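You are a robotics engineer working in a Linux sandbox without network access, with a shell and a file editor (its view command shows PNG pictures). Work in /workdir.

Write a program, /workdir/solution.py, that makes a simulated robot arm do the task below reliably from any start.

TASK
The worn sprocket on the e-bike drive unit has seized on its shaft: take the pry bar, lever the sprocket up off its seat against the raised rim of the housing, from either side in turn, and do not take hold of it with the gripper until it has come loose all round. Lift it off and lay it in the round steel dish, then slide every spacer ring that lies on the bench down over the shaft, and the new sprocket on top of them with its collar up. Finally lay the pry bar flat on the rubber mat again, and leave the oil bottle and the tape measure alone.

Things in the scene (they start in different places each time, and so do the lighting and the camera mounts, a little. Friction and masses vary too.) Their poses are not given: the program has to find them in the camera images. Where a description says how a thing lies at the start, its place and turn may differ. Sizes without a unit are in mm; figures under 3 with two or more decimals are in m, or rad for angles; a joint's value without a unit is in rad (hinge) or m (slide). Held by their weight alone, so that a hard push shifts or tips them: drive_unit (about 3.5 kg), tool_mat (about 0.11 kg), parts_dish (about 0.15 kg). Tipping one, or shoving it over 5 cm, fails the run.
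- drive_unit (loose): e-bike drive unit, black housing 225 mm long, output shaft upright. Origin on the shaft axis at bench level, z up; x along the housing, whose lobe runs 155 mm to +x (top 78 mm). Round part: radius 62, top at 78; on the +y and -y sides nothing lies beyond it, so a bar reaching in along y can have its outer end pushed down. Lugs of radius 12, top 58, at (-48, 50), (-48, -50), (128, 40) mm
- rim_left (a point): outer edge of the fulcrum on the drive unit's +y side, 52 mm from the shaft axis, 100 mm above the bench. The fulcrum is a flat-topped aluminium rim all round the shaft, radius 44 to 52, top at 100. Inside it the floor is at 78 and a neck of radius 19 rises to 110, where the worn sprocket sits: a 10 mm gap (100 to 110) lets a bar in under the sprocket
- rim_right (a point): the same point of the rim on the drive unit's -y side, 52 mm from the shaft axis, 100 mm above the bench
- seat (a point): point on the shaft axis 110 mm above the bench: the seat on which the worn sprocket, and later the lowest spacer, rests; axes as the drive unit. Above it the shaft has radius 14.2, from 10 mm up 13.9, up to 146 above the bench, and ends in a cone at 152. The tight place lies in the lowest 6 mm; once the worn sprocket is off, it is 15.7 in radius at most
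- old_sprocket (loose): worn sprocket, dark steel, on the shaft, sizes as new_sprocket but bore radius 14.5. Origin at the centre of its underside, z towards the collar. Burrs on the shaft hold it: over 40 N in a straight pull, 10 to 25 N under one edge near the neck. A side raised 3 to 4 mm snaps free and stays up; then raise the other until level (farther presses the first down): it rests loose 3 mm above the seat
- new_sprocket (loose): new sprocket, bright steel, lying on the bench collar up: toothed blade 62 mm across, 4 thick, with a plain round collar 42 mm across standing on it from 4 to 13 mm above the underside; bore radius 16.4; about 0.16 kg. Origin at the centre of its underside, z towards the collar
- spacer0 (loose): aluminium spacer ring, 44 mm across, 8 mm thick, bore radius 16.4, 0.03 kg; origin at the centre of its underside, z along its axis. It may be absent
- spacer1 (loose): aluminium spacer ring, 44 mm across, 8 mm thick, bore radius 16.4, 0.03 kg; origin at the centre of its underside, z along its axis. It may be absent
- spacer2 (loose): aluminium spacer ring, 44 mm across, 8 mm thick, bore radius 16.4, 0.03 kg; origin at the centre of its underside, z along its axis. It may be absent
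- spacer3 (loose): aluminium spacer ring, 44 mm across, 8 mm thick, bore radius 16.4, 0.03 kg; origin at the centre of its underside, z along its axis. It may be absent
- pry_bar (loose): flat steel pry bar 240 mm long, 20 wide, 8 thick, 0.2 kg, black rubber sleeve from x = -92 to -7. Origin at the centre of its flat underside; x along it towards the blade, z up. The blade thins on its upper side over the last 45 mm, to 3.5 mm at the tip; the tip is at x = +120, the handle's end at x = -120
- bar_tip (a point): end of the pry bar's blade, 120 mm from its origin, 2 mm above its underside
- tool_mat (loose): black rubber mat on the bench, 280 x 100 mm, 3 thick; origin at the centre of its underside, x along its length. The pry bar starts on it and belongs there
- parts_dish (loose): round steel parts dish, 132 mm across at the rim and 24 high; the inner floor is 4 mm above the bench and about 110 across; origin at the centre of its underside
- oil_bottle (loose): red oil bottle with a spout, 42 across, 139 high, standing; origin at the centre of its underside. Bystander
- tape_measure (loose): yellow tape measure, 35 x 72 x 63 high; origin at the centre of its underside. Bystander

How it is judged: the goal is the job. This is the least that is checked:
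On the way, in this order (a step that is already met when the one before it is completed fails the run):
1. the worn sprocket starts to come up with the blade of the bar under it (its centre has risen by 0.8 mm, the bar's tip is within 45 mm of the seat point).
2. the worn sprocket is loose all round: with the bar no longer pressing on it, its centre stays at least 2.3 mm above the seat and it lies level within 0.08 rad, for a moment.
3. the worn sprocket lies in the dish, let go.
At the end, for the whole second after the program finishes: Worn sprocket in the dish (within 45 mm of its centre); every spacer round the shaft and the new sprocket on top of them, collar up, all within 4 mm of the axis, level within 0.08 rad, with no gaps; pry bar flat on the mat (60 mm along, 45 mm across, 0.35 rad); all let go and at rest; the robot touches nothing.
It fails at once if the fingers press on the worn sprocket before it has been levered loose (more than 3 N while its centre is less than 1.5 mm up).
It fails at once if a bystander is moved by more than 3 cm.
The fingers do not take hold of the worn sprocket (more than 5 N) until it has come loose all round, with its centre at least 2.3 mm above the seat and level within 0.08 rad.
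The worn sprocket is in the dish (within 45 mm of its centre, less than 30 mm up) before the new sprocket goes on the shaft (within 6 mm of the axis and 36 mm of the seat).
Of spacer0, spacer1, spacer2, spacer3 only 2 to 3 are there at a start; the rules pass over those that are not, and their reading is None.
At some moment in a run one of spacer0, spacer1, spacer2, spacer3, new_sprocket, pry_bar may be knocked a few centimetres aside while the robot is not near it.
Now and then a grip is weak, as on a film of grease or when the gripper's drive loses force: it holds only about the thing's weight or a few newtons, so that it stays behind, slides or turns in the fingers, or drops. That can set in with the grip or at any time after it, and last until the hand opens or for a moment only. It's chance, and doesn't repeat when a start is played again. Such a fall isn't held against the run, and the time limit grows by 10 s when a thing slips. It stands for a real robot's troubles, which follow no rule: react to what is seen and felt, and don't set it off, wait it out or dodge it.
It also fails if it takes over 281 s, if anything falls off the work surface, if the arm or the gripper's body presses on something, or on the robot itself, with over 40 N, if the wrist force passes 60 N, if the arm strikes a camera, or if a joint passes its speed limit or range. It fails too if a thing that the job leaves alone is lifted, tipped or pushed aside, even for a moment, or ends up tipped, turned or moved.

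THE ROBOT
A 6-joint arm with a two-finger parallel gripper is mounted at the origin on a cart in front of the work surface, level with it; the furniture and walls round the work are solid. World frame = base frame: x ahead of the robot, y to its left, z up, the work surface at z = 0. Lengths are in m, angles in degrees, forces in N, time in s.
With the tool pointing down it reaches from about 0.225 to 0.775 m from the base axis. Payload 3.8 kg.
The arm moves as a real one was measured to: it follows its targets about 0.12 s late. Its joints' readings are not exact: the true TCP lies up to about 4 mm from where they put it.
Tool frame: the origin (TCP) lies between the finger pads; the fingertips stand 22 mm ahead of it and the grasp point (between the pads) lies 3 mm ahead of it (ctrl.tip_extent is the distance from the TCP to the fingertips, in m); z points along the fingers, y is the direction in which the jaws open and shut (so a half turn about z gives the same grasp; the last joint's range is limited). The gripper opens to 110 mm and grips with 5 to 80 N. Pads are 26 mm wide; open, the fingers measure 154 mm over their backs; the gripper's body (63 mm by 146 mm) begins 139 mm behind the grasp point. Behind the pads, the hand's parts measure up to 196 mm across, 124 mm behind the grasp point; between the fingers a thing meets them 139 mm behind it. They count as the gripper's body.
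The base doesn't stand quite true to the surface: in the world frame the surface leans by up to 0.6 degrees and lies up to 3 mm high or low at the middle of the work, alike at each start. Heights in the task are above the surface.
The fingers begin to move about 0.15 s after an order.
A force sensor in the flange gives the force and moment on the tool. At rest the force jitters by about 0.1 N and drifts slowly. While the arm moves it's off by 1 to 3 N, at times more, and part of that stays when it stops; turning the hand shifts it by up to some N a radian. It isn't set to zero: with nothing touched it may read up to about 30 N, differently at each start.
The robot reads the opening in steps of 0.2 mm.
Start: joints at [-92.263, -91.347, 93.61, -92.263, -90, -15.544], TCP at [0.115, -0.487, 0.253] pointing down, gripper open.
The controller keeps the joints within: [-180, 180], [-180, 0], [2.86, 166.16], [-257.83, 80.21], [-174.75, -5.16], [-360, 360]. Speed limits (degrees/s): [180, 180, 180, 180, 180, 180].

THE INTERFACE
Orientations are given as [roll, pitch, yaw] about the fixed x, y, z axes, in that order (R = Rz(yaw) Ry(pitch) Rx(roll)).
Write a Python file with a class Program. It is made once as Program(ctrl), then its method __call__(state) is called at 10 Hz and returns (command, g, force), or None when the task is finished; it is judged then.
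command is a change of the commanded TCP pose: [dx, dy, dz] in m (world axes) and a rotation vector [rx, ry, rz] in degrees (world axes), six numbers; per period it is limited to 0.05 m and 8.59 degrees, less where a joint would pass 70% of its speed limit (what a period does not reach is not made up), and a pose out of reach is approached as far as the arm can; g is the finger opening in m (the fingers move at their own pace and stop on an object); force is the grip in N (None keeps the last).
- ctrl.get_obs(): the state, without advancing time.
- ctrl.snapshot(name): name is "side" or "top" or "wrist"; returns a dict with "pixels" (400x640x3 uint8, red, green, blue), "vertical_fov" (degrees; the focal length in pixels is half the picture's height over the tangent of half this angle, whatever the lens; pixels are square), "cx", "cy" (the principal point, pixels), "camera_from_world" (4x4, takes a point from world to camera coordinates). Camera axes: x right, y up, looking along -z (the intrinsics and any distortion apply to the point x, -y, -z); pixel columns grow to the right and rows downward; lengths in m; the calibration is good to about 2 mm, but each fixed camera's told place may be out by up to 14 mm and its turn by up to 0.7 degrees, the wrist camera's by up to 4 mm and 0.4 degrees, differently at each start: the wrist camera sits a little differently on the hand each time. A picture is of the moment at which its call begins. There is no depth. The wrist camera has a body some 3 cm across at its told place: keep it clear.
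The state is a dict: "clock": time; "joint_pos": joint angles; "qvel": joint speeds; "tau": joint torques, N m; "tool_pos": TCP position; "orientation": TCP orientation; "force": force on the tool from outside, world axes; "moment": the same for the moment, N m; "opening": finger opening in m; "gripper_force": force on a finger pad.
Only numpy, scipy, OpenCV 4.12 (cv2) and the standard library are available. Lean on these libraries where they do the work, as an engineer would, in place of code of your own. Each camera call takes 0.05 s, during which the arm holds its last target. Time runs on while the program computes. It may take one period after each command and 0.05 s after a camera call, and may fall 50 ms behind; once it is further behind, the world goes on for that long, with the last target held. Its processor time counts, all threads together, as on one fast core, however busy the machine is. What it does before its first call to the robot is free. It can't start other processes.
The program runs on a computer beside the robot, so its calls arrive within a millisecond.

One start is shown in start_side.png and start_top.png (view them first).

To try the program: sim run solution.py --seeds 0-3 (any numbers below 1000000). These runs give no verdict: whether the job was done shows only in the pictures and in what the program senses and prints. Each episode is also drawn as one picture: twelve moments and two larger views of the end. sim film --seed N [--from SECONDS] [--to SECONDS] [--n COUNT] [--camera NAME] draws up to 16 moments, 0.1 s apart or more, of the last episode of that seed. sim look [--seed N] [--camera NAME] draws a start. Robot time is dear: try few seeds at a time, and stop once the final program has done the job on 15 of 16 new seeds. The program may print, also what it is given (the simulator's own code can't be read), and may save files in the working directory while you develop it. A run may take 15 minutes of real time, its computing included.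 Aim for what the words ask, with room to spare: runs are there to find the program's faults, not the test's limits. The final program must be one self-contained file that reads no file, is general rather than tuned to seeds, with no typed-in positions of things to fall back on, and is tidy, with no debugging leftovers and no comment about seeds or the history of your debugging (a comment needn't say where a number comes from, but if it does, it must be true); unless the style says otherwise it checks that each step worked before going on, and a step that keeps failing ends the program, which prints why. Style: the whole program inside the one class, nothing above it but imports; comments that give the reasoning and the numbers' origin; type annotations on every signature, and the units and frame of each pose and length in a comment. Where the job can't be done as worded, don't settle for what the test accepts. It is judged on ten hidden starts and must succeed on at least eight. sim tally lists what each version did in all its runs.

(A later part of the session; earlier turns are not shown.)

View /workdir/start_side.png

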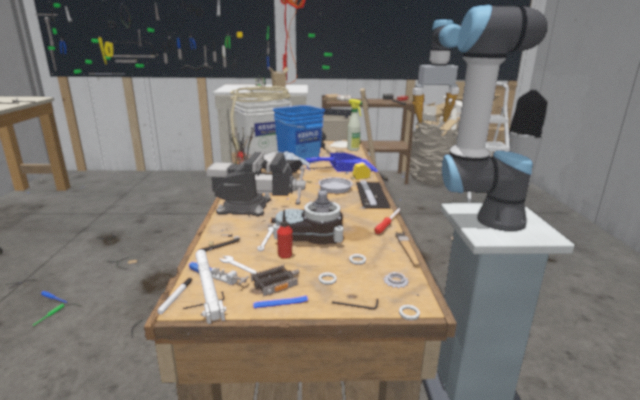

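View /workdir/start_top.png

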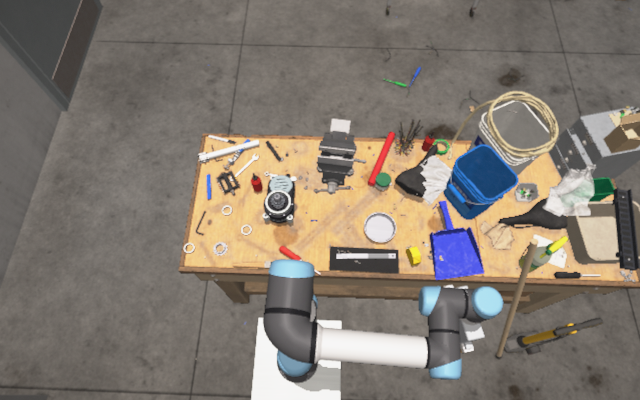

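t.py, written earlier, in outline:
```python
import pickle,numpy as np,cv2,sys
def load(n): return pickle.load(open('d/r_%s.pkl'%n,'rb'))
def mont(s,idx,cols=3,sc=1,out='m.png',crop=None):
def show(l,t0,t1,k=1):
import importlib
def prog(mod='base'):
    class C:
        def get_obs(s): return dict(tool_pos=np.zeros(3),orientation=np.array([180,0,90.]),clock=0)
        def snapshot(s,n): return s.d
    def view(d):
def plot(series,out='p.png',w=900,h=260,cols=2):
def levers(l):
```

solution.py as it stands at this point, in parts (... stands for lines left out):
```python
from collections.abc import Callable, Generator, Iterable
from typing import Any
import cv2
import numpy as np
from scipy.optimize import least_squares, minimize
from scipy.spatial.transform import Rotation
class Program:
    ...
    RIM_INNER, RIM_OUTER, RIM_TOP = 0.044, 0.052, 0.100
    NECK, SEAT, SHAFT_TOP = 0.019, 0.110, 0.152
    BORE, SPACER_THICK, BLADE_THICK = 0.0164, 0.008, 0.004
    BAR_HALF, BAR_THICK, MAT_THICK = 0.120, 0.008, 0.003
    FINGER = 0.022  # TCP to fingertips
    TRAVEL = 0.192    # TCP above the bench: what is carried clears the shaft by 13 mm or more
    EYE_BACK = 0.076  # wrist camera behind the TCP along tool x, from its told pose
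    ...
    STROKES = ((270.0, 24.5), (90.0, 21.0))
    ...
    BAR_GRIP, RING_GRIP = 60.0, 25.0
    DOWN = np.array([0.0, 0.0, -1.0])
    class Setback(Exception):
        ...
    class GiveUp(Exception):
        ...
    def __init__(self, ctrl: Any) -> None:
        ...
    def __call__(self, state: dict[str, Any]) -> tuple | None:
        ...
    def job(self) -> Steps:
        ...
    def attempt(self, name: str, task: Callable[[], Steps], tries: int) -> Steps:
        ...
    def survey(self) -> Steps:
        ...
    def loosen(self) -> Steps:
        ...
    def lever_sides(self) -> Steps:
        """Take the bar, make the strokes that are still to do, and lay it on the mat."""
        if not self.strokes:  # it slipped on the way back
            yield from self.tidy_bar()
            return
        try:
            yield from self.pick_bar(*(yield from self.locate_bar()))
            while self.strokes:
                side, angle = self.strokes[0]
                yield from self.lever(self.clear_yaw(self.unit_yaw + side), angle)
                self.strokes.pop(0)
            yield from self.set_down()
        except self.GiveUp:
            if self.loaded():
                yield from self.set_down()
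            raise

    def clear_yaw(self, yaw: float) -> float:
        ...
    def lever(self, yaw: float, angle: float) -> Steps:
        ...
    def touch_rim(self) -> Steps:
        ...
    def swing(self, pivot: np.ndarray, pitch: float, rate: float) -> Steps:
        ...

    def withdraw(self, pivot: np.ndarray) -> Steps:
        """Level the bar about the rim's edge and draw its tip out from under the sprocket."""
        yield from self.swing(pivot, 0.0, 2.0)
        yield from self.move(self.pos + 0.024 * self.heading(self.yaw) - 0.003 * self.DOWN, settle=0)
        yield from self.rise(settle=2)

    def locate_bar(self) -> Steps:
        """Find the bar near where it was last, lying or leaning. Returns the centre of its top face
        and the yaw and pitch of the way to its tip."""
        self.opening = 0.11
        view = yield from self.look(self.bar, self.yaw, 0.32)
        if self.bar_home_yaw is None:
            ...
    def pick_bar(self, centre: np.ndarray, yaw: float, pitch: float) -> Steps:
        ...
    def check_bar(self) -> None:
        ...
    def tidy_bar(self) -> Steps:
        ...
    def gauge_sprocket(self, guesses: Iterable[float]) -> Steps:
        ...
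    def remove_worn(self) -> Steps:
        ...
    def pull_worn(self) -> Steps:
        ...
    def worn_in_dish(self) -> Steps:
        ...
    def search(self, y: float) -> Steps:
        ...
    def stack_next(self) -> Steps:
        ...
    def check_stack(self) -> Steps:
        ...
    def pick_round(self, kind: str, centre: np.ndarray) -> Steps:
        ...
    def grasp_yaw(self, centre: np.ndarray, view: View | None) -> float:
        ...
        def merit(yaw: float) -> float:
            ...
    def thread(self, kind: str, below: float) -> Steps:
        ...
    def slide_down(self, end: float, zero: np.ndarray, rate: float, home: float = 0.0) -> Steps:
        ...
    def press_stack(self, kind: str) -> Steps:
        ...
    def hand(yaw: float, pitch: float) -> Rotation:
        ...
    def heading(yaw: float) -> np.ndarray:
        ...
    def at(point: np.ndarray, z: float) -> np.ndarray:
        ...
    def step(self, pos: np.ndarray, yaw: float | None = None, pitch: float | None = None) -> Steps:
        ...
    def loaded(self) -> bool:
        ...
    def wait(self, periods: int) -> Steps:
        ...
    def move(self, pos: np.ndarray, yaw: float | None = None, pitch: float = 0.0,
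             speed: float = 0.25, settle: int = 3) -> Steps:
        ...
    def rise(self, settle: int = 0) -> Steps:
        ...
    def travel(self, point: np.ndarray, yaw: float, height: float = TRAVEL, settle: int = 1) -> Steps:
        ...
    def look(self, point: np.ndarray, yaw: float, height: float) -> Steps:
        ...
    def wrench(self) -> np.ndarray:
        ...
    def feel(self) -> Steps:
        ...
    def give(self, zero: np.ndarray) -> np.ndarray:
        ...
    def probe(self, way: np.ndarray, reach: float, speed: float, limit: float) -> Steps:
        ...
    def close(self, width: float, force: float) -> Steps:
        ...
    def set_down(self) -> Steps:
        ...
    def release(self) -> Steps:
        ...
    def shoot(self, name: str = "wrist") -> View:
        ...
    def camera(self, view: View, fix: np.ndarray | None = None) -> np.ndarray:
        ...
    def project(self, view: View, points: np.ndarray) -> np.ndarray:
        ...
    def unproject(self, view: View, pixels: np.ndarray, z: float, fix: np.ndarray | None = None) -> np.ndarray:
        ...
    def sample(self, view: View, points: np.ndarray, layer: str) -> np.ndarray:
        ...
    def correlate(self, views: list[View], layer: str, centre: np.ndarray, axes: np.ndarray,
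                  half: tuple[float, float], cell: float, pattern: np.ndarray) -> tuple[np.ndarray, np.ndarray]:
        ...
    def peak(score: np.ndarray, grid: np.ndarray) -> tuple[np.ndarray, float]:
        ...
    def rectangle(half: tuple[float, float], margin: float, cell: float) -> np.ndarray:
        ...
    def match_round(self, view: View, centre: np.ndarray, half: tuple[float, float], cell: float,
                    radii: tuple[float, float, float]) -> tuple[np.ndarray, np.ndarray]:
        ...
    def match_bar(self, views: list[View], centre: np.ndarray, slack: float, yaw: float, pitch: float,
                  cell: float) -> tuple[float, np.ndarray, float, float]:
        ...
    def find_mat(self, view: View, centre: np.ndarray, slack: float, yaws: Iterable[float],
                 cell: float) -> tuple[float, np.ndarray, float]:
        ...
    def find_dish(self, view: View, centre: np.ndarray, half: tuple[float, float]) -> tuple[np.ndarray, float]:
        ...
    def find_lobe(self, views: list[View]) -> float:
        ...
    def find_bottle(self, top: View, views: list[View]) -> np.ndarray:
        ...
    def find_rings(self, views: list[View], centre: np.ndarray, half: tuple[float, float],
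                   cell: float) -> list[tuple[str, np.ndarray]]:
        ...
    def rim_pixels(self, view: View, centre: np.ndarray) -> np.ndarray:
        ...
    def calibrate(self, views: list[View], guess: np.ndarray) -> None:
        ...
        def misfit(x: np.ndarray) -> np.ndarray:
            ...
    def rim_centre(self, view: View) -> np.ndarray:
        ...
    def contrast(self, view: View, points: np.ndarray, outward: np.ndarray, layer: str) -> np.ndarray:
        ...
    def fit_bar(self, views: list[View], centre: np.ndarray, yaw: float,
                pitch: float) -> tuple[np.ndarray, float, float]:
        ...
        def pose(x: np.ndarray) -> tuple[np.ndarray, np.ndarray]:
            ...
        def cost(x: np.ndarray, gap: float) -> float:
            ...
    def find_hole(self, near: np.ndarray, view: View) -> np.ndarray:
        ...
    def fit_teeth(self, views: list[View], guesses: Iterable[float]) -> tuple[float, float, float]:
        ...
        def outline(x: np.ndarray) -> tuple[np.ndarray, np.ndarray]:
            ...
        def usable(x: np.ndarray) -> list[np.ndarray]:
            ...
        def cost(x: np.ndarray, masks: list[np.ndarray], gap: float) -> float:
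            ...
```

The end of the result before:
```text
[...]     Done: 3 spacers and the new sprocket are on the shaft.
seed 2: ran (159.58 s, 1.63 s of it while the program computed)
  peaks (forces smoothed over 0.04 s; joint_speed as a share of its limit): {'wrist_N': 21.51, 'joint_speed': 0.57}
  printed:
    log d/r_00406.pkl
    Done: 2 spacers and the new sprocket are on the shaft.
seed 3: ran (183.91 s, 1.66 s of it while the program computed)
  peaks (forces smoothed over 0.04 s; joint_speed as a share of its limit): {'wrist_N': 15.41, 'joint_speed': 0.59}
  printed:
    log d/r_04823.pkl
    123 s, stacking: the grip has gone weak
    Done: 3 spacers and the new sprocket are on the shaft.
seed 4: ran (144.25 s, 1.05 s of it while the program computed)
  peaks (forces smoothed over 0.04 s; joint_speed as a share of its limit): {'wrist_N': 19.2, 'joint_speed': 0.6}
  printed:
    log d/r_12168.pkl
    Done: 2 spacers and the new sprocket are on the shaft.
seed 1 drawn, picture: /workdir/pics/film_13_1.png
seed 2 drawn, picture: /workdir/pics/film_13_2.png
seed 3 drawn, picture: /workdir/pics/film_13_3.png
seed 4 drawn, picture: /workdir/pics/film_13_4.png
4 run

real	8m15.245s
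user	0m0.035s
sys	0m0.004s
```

```bash
cd /workdir; cat > ends.py <<'E'
# end-of-run sheet: slanting view of the stack, the bar/dish view and the top view, for each log
from t import *
rows=[]
for n in sys.argv[1:]:
    l,s=load(n); g=[d for d in s if 'gauge' in d['tag']][-2]; b=[d for d in s if 'locate_bar' in d['tag']][-1]; top=[d for d in s if d['name']=='top'][-1]
    from numpy.linalg import inv
    f=200/np.tan(np.radians(g['vertical_fov'])/2); c=(g['camera_from_world']@np.r_[g['axis']+[0,0,.02],1]); u,v=int(g['cx']+f*c[0]/-c[2]),int(g['cy']-f*c[1]/-c[2])
    a=cv2.resize(g['pixels'][max(v-55,0):v+55,u-65:u+65],(355,300),interpolation=cv2.INTER_CUBIC)
    r=np.hstack([a,cv2.resize(b['pixels'],(480,300)),cv2.resize(top['pixels'][130:290,170:450],(525,300),interpolation=cv2.INTER_CUBIC)])[...,::-1].copy()
    cv2.putText(r,n,(3,14),0,.5,(0,255,0)); rows.append(r)
cv2.imwrite('m.png',np.vstack(rows))
E
python3 ends.py 01423 00406 04823 12168; grep -hE "gauge|survey|locate|touch_rim|hole|close" d/r_{01423,00406,04823,12168}.txt | cut -c1-150; python3 -c "
from t import *
l,s=load('01423'); show(l,125.5,131,2);print(); l,s=load('04823'); show(l,121.5,128,2)"; sed -n '/^12[0-9]/,/^15/p' d/r_04823.txt
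```

View /workdir/m.png

```text
13.6 survey  None [525.  152.1  98.1] -0.001859 16 [717.  220.1  -1.9] [ 593.  -369.9   10.1] [-1.  -0.9 -0.2 -1.2  0.8  0.2]
17.1 locate_bar  ([ 441.6 -240.6   10.6] 90.24 -0.6391)
22.2 close (0.02) None 0.01672
22.2 find_hole [324000 336000]
22.8 find_hole [324000 336000]
25.1 find_hole [324000 336000]
27.4 touch_rim  0.1229
37.8 find_hole [324000 336000]
41.6 find_hole [324000 336000]
43.9 touch_rim  0.1228
53.3 find_hole [324000 336000]
64.5 gauge_sprocket  (0.002813 0.01628 0.4891)
71.5 close (0.042) None 0.03895
93.9 close (0.044) None 0.04104
109.7 close (0.044) None 0.04104
124.4 close (0.044) None 0.04104
143.6 close (0.044) None 0.03876
158.2 close (0.042) None 0.03705
169.6 gauge_sprocket  (0.02248 0.007408 0.6705)
174.3 locate_bar  ([ 449.  -237.8   10.7] 91.16 -0.639)
12.1 survey  None [482.8   6.7  97.3] -0.002695 -14 [704.8 164.7  -2.7] [ 594.8 -268.3    9.3] [ 2.  -2.3 -0.4  0.1 -3.6 -0.6]
15.6 locate_bar  ([ 408.1 -249.3    9.8] 86.59 -1.744)
20.9 close (0.02) None 0.01672
20.9 find_hole [329000 337000]
21.5 find_hole [329000 337000]
23.4 find_hole [329000 338000]
25.5 touch_rim  0.123
36.0 find_hole [329000 337000]
39.8 find_hole [328000 337000]
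41.9 touch_rim  0.1231
51.4 find_hole [328000 337000]
62.7 gauge_sprocket  (0.002777 0.00551 0.6694)
68.8 close (0.042) None 0.03895
89.7 close (0.044) None 0.04104
106.4 close (0.044) None 0.04104
126.0 close (0.042) None 0.03914
137.5 gauge_sprocket  (0.01471 0.01302 0.8194)
141.7 locate_bar  ([ 378.6 -208.7    9.3] 84.69 -1.835)
147.2 close (0.02) None 0.01691
147.2 find_hole [329000 337000]
147.9 find_hole [329000 338000]
157.5 locate_bar  ([ 412.5 -249.9    9.4] 84.92 -0.9566)
12.2 survey  None [493.4  56.3  99.4] -0.0005791 2 [715.4 163.3  -0.6] [ 593.4 -246.7   11.4] [ 2.2  1.1  0.2 -2.4  2.4  0.5]
15.8 locate_bar  ([ 428. -279.   12.] 95.55 -1.027)
21.3 close (0.02) None 0.01672
21.3 find_hole [328000 336000]
22.0 find_hole [328000 335000]
24.0 find_hole [328000 336000]
26.7 touch_rim  0.1229
37.1 find_hole [328000 336000]
40.8 find_hole [328000 336000]
43.5 touch_rim  0.1229
53.0 find_hole [328000 336000]
64.5 gauge_sprocket  (0.003011 0.00363 0.5266)
71.3 close (0.042) None 0.03895
92.4 close (0.044) None 0.04104
108.1 close (0.044) None 0.04104
122.8 close (0.044) None 0.04085
134.8 close (0.044) None 0.03857
149.9 close (0.042) None 0.03705
161.7 gauge_sprocket  (0.02259 0.04348 0.6963)
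166.1 locate_bar  ([ 403.7 -198.    11. ] 91.31 -0.4211)
171.3 close (0.02) None 0.01235
171.3 find_hole [330000 334000]
172.0 find_hole [330000 335000]
181.7 locate_bar  ([ 431.2 -277.3   11.6] 89.99 -0.4682)
13.3 survey  None [509.9 173.9  94.2] -0.005797 -14 [704.9 166.9  -5.8] [ 593.9 -285.1    6.2] [ 1.7  1.6  0.3 -1.6  0.8  0.2]
16.9 locate_bar  ([ 414.4 -247.3    7. ] 88.51 -0.5041)
21.7 close (0.02) None 0.01672
21.7 find_hole [328000 330000]
22.4 find_hole [328000 330000]
24.6 find_hole [328000 330000]
26.3 touch_rim  0.1226
36.5 find_hole [328000 330000]
40.2 find_hole [328000 330000]
41.8 touch_rim  0.1231
51.0 find_hole [328000 330000]
62.6 gauge_sprocket  (0.002999 0.005526 0.6348)
68.3 close (0.042) None 0.03895
90.3 close (0.044) None 0.04104
106.4 close (0.044) None 0.04104
125.9 close (0.042) None 0.03914
137.5 gauge_sprocket  (0.01523 0.008 0.7966)
142.2 locate_bar  ([ 423.9 -245.6    7.7] 90.09 -1.009)
125.5 hread/travel/rise/move [493.2 314.7  95.6] e [  0.2   0.1 -29.9] p0.0 [0. 0. 0.] [0. 0. 0.] o41.0 g25
125.7 hread/travel/rise/move [493.5 314.8 147.3] e [  0.5   0.2 -24.7] p0.0 [ 1.2 -0.1  1.2] [-0.01 -0.    0.  ] o41.0 g25
125.9 hread/travel/rise/move [493.4 314.7 182.5] e [ 0.4  0.1 -8. ] p0.0 [ 0.1 -0.4  0.9] [ 0.01  0.01 -0.01] o41.0 g25
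126.1 ext/thread/travel/move [494.  309.7 190.2] e [-2.  10.5 -0.3] p0.0 [1.  1.4 0. ] [ 0.17  0.03 -0.  ] o41.0 g25
126.3 ext/thread/travel/move [499.5 282.  190.5] e [-4.4 23.5 -0. ] p0.0 [1.4 0.4 0.5] [ 0.14  0.03 -0.  ] o41.0 g25
126.5 ext/thread/travel/move [508.5 236.1 190.5] e [-5.1 27.7 -0. ] p0.0 [0.9 0.4 1.8] [ 0.02  0.   -0.  ] o41.0 g25
126.7 ext/thread/travel/move [517.5 189.2 190.5] e [-3.9 21.4  0. ] p0.0 [ 0.4 -0.8  1.6] [-0.1  -0.01  0.  ] o41.0 g25
126.9 ext/thread/travel/move [523.2 159.1 190.5] e [-1.3  6.9 -0. ] p0.0 [ 0.6 -1.6  0.2] [-0.19 -0.02  0.01] o41.0 g25
127.1 stack_next/thread/move [524.4 152.5 190.1] e [-0.   0.2  1.9] p0.0 [0.7 0.2 1. ] [-0.02  0.01 -0.01] o41.4 g7
127.3 set_down/travel/move [523.5 157.3 188.3] e [  2.  -10.5  -0.1] p0.0 [ 1.5 -0.5  0.3] [-0.18 -0.03  0.01] o41.8 g6
127.5 set_down/travel/move [518.3 184.8 188.6] e [  4.7 -23.5  -0.4] p0.0 [ 0.8 -1.4  0.9] [-0.12 -0.03 -0.  ] o41.8 g6
127.7 set_down/travel/move [509.6 230.8 189.4] e [  5.7 -27.8  -0.4] p0.0 [1.3 0.2 1.1] [-0.01  0.    0.  ] o41.8 g6
127.9 set_down/travel/move [500.4 277.7 190. ] e [  4.4 -21.4  -0.3] p0.0 [0.5 0.3 0.7] [ 0.12  0.03 -0.  ] o41.8 g6
128.1 set_down/travel/move [494.4 307.7 190.4] e [ 1.3 -6.9 -0. ] p0.0 [ 0.8 -0.2  0.7] [0.18 0.05 0.  ] o41.8 g6
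128.3 set_down/move [493.1 314.4 189.8] e [ 0.1 -0.2  3.2] p0.0 [ 0.5 -0.4  1.1] [ 0.03  0.   -0.  ] o41.8 g6
128.5 set_down/move [493.4 314.8 175.2] e [ 0.3  0.1 17.6] p0.0 [ 0.9 -0.2  1.7] [ 0.01 -0.   -0.01] o41.8 g6
128.7 set_down/move [493.5 314.8 137.3] e [ 0.4  0.2 26.4] p0.0 [1.3 0.6 1.1] [ 0.   -0.   -0.01] o41.8 g6
128.9 set_down/move [493.4 314.8  89.3] e [ 0.3  0.1 25.2] p0.0 [1.  0.1 1. ] [0.01 0.02 0.01] o41.8 g6
129.1 set_down/move [493.  314.6  49.6] e [-0.1 -0.  14.4] p0.0 [ 0.4 -0.1 -0.2] [ 0.01  0.02 -0.01] o41.8 g6
129.3 set_down/move/wait [492.8 314.6  32.6] e [-0.2 -0.1  1.4] p0.0 [ 1.2 -0.3 -0.5] [ 0.    0.02 -0.  ] o41.8 g6
129.5 set_down/move/wait [493.  314.6  31.3] e [-0. -0.  0.] p0.0 [0.1 0.2 0.3] [ 0.01  0.   -0.  ] o41.8 g6
129.7 t_down/probe/feel/wait [493.1 314.6  31.3] e [-0. -0. -0.] p0.0 [ 0.1 -0.   0.5] [0.01 0.01 0.01] o41.8 g6
129.9 set_down/probe [493.  314.7  31.1] e [-0.   0.   0.6] p0.0 [ 0.  -0.2  0.6] [-0.    0.01  0.  ] o41.8 g6
130.1 set_down/probe [493.  314.7  29.9] e [-0.   0.   0.8] p0.0 [0.5 0.4 0.3] [-0.    0.01 -0.01] o41.8 g6
130.3 set_down/probe [493.  314.7  28.5] e [-0.   0.   0.8] p0.0 [ 1.  -0.   0.6] [-0.    0.01 -0.  ] o41.8 g6
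130.5 set_down/probe [493.  314.6  27.1] e [-0.  -0.   0.8] p0.0 [0.3 0.  0.9] [0.01 0.01 0.  ] o41.8 g6
130.7 set_down/probe [493.1 314.7  25.8] e [-0.   0.   0.8] p0.0 [ 0.6 -0.8  0.9] [0.01 0.02 0.01] o41.8 g6
130.9 set_down/probe [493.  314.6  24.3] e [-0.  -0.   0.7] p0.0 [0.9 0.2 0.5] [ 0.    0.01 -0.  ] o41.8 g6

121.6 _next/pick_round/probe [510.6 200.4  24.2] e [-0.  0.  1.] p0.0 [0. 0. 0.] [0. 0. 0.] o58.0 g0
121.8 _next/pick_round/probe [510.6 200.5  22.4] e [-0.  0.  1.] p0.0 [-0.1  0.1 -0.3] [-0.    0.01 -0.  ] o58.0 g0
122.0 _next/pick_round/probe [510.7 200.4  20.7] e [ 0.1 -0.   1.1] p0.0 [-1.2 -0.3  3.5] [-0.08  0.29 -0.01] o58.0 g2
122.2 k_next/pick_round/move [510.7 200.4  20.8] e [ 0.1 -0.  -0.3] p0.0 [-0.8 -0.1  2.3] [-0.09  0.34 -0.02] o58.0 g1
122.4 /pick_round/close/wait [510.6 200.4  21.4] e [-0.   0.  -0.1] p0.0 [ 0.1 -0.2 -0.2] [-0.01  0.01  0.  ] o58.0 g0
122.6 /pick_round/close/wait [510.6 200.4  21.5] e [-0.  0. -0.] p0.0 [ 0.1 -0.1 -0.4] [ 0.   -0.01 -0.  ] o41.0 g25
122.8 /pick_round/close/wait [510.6 200.4  21.5] e [-0.  0.  0.] p0.0 [-0.2 -0.2 -0.4] [-0.    0.01 -0.01] o40.9 g10
123.0 release/wait [510.6 200.4  22.8] e [-0.  -0.  -0.4] p0.0 [-0.2 -0.4 -0.2] [-0.01  0.   -0.01] o40.9 g10
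123.2 release/wait [510.6 200.4  23.2] e [-0. -0. -0.] p0.0 [-0.1  0.2 -0.3] [-0.    0.02 -0.01] o57.8 g0
123.4 release/wait [510.6 200.4  23.2] e [-0. -0. -0.] p0.0 [-0.3  0.1 -0.2] [-0.    0.01 -0.  ] o58.9 g0
123.6 release/rise/move [510.3 200.4  28.3] e [ -0.3  -0.1 -11. ] p0.0 [-0.3 -0.1 -1.6] [-0.01  0.02  0.01] o58.9 g0
123.8 release/rise/move [510.6 200.4  56.7] e [ -0.   -0.  -24.5] p0.0 [-1.4  0.4 -2.1] [-0.02  0.02 -0.  ] o58.9 g0
124.0 release/rise/move [511.  200.5 104.2] e [  0.4   0.  -28.8] p0.0 [ 0.4 -0.8 -0. ] [-0.    0.01 -0.  ] o58.9 g0
124.2 release/rise/move [511.1 200.5 152.8] e [  0.5   0.1 -22.1] p0.0 [ 1.2 -0.1  0.4] [ 0.    0.   -0.01] o58.9 g0
124.4 release/rise/move [510.9 200.5 183.9] e [ 0.3  0.1 -7. ] p0.0 [ 0.6 -0.7  0.1] [-0.02  0.01  0.01] o58.9 g0
124.6 earch/look/travel/move [512.9 196.8 193.9] e [-5.1  7.8 -7.2] p0.0 [-0.6  0.4 -1.9] [ 0.1   0.1  -0.01] o68.0 g0
124.8 earch/look/travel/move [526.4 176.3 212.5] e [-11.5  18.  -15.9] p0.0 [-0.6  0.1 -0.2] [ 0.1   0.08 -0.01] o108.9 g0
125.0 earch/look/travel/move [549.8 140.8 244.1] e [-14.2  22.7 -19.9] p0.0 [-0.3  0.3 -0.7] [ 0.02  0.02 -0.  ] o110.0 g0
125.2 earch/look/travel/move [575.5 101.2 279.3] e [-12.4  20.1 -17.6] p0.0 [ 0.5 -0.8 -0.7] [-0.06 -0.03 -0.  ] o110.0 g0
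125.4 earch/look/travel/move [595.2  70.2 306.6] e [-6.9 11.1 -9.8] p0.0 [-0.  -1.3 -0.9] [-0.14 -0.06 -0.01] o110.0 g0
125.6 /look/travel/move/wait [603.3  57.3 317.9] e [-0.7  1.1 -1.1] p0.0 [ 0.4 -0.9 -0.3] [-0.1  -0.04 -0.  ] o110.0 g0
125.8 /look/travel/move/wait [604.   56.2 318.9] e [-0.  -0.  -0.1] p0.0 [-0.1 -0.2 -0.3] [-0.02  0.01 -0.  ] o110.0 g0
126.0 earch/look/travel/move [603.   61.3 318.8] e [  2.2 -10.8  -0.1] p0.0 [ 0.7 -1.4 -0.6] [-0.18 -0.03  0.01] o110.0 g0
126.2 earch/look/travel/move [597.4  89.9 318.8] e [  5.1 -24.8  -0.1] p0.0 [ 0.4 -1.5 -1.3] [-0.15 -0.03 -0.01] o110.0 g0
126.4 earch/look/travel/move [587.7 139.3 318.9] e [  6.6 -31.1   0. ] p0.0 [ 0.6 -1.3  0.2] [-0.05 -0.01 -0.01] o110.0 g0
126.6 earch/look/travel/move [576.7 194.1 318.9] e [  5.8 -27.6   0. ] p0.0 [ 0.3 -0.7  0.2] [ 0.06  0.03 -0.  ] o110.0 g0
126.8 earch/look/travel/move [568.  236.9 319. ] e [  3.2 -15.3   0. ] p0.0 [ 0.1  0.4 -0.7] [ 0.16  0.04 -0.  ] o110.0 g0
127.0 /look/travel/move/wait [564.3 254.7 318.9] e [ 0.3 -1.5 -0. ] p0.0 [-0.7 -0.1 -1. ] [0.11 0.02 0.01] o110.0 g0
127.2 /look/travel/move/wait [563.9 256.2 318.9] e [-0.1 -0.  -0. ] p0.0 [-0.6 -0.9 -0.2] [-0.01  0.01  0.  ] o110.0 g0
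127.5 earch/look/travel/move [558.4 254.6 318.7] e [11.6  3.1 -0.2] p0.0 [ 0.9  0.5 -1.3] [ 0.04 -0.18  0.  ] o110.0 g0
127.7 earch/look/travel/move [527.9 246.1 318.9] e [26.1  7.1  0. ] p0.0 [ 1.4  0.  -0.3] [ 0.03 -0.14 -0.01] o110.0 g0
127.9 earch/look/travel/move [477.  232.  319.4] e [30.8  8.5  0.5] p0.0 [-0.4 -0.6  0.1] [ 0.01 -0.03 -0.  ] o110.0 g0
122.1 probe  [510.7 200.4  20.7]
122.8 close (0.044) None 0.04085
128.6 find_rings ((spacer [510.  200.2   4.4]) (worn [392.  384.2   4.4]))
128.6 grasp_yaw 180
129.8 find_rings ((spacer [511.  200.2   4.4]))
129.8 grasp_yaw 180
134.1 probe  [510.8 200.4  20. ]
134.8 close (0.044) None 0.03857
135.4 pick_round (spacer) 0.0226
139.6 slide_down (0.1655) 0.1651 [492.9  56.2 165.1]
140.5 slide_down (0.1535) 0.1534 [492.9  56.2 153.4]
141.9 slide_down (0.1445) 0.1467 [492.9  56.2 146.9]
143.0 thread (spacer) None
143.0 grasp_yaw 180
144.9 find_rings ((sprocket [392.  384.2   4.4]))
144.9 grasp_yaw 180
149.2 probe  [392.5 384.3  23.1]
149.9 close (0.042) None 0.03705
150.5 pick_round (sprocket) 0.0266
```

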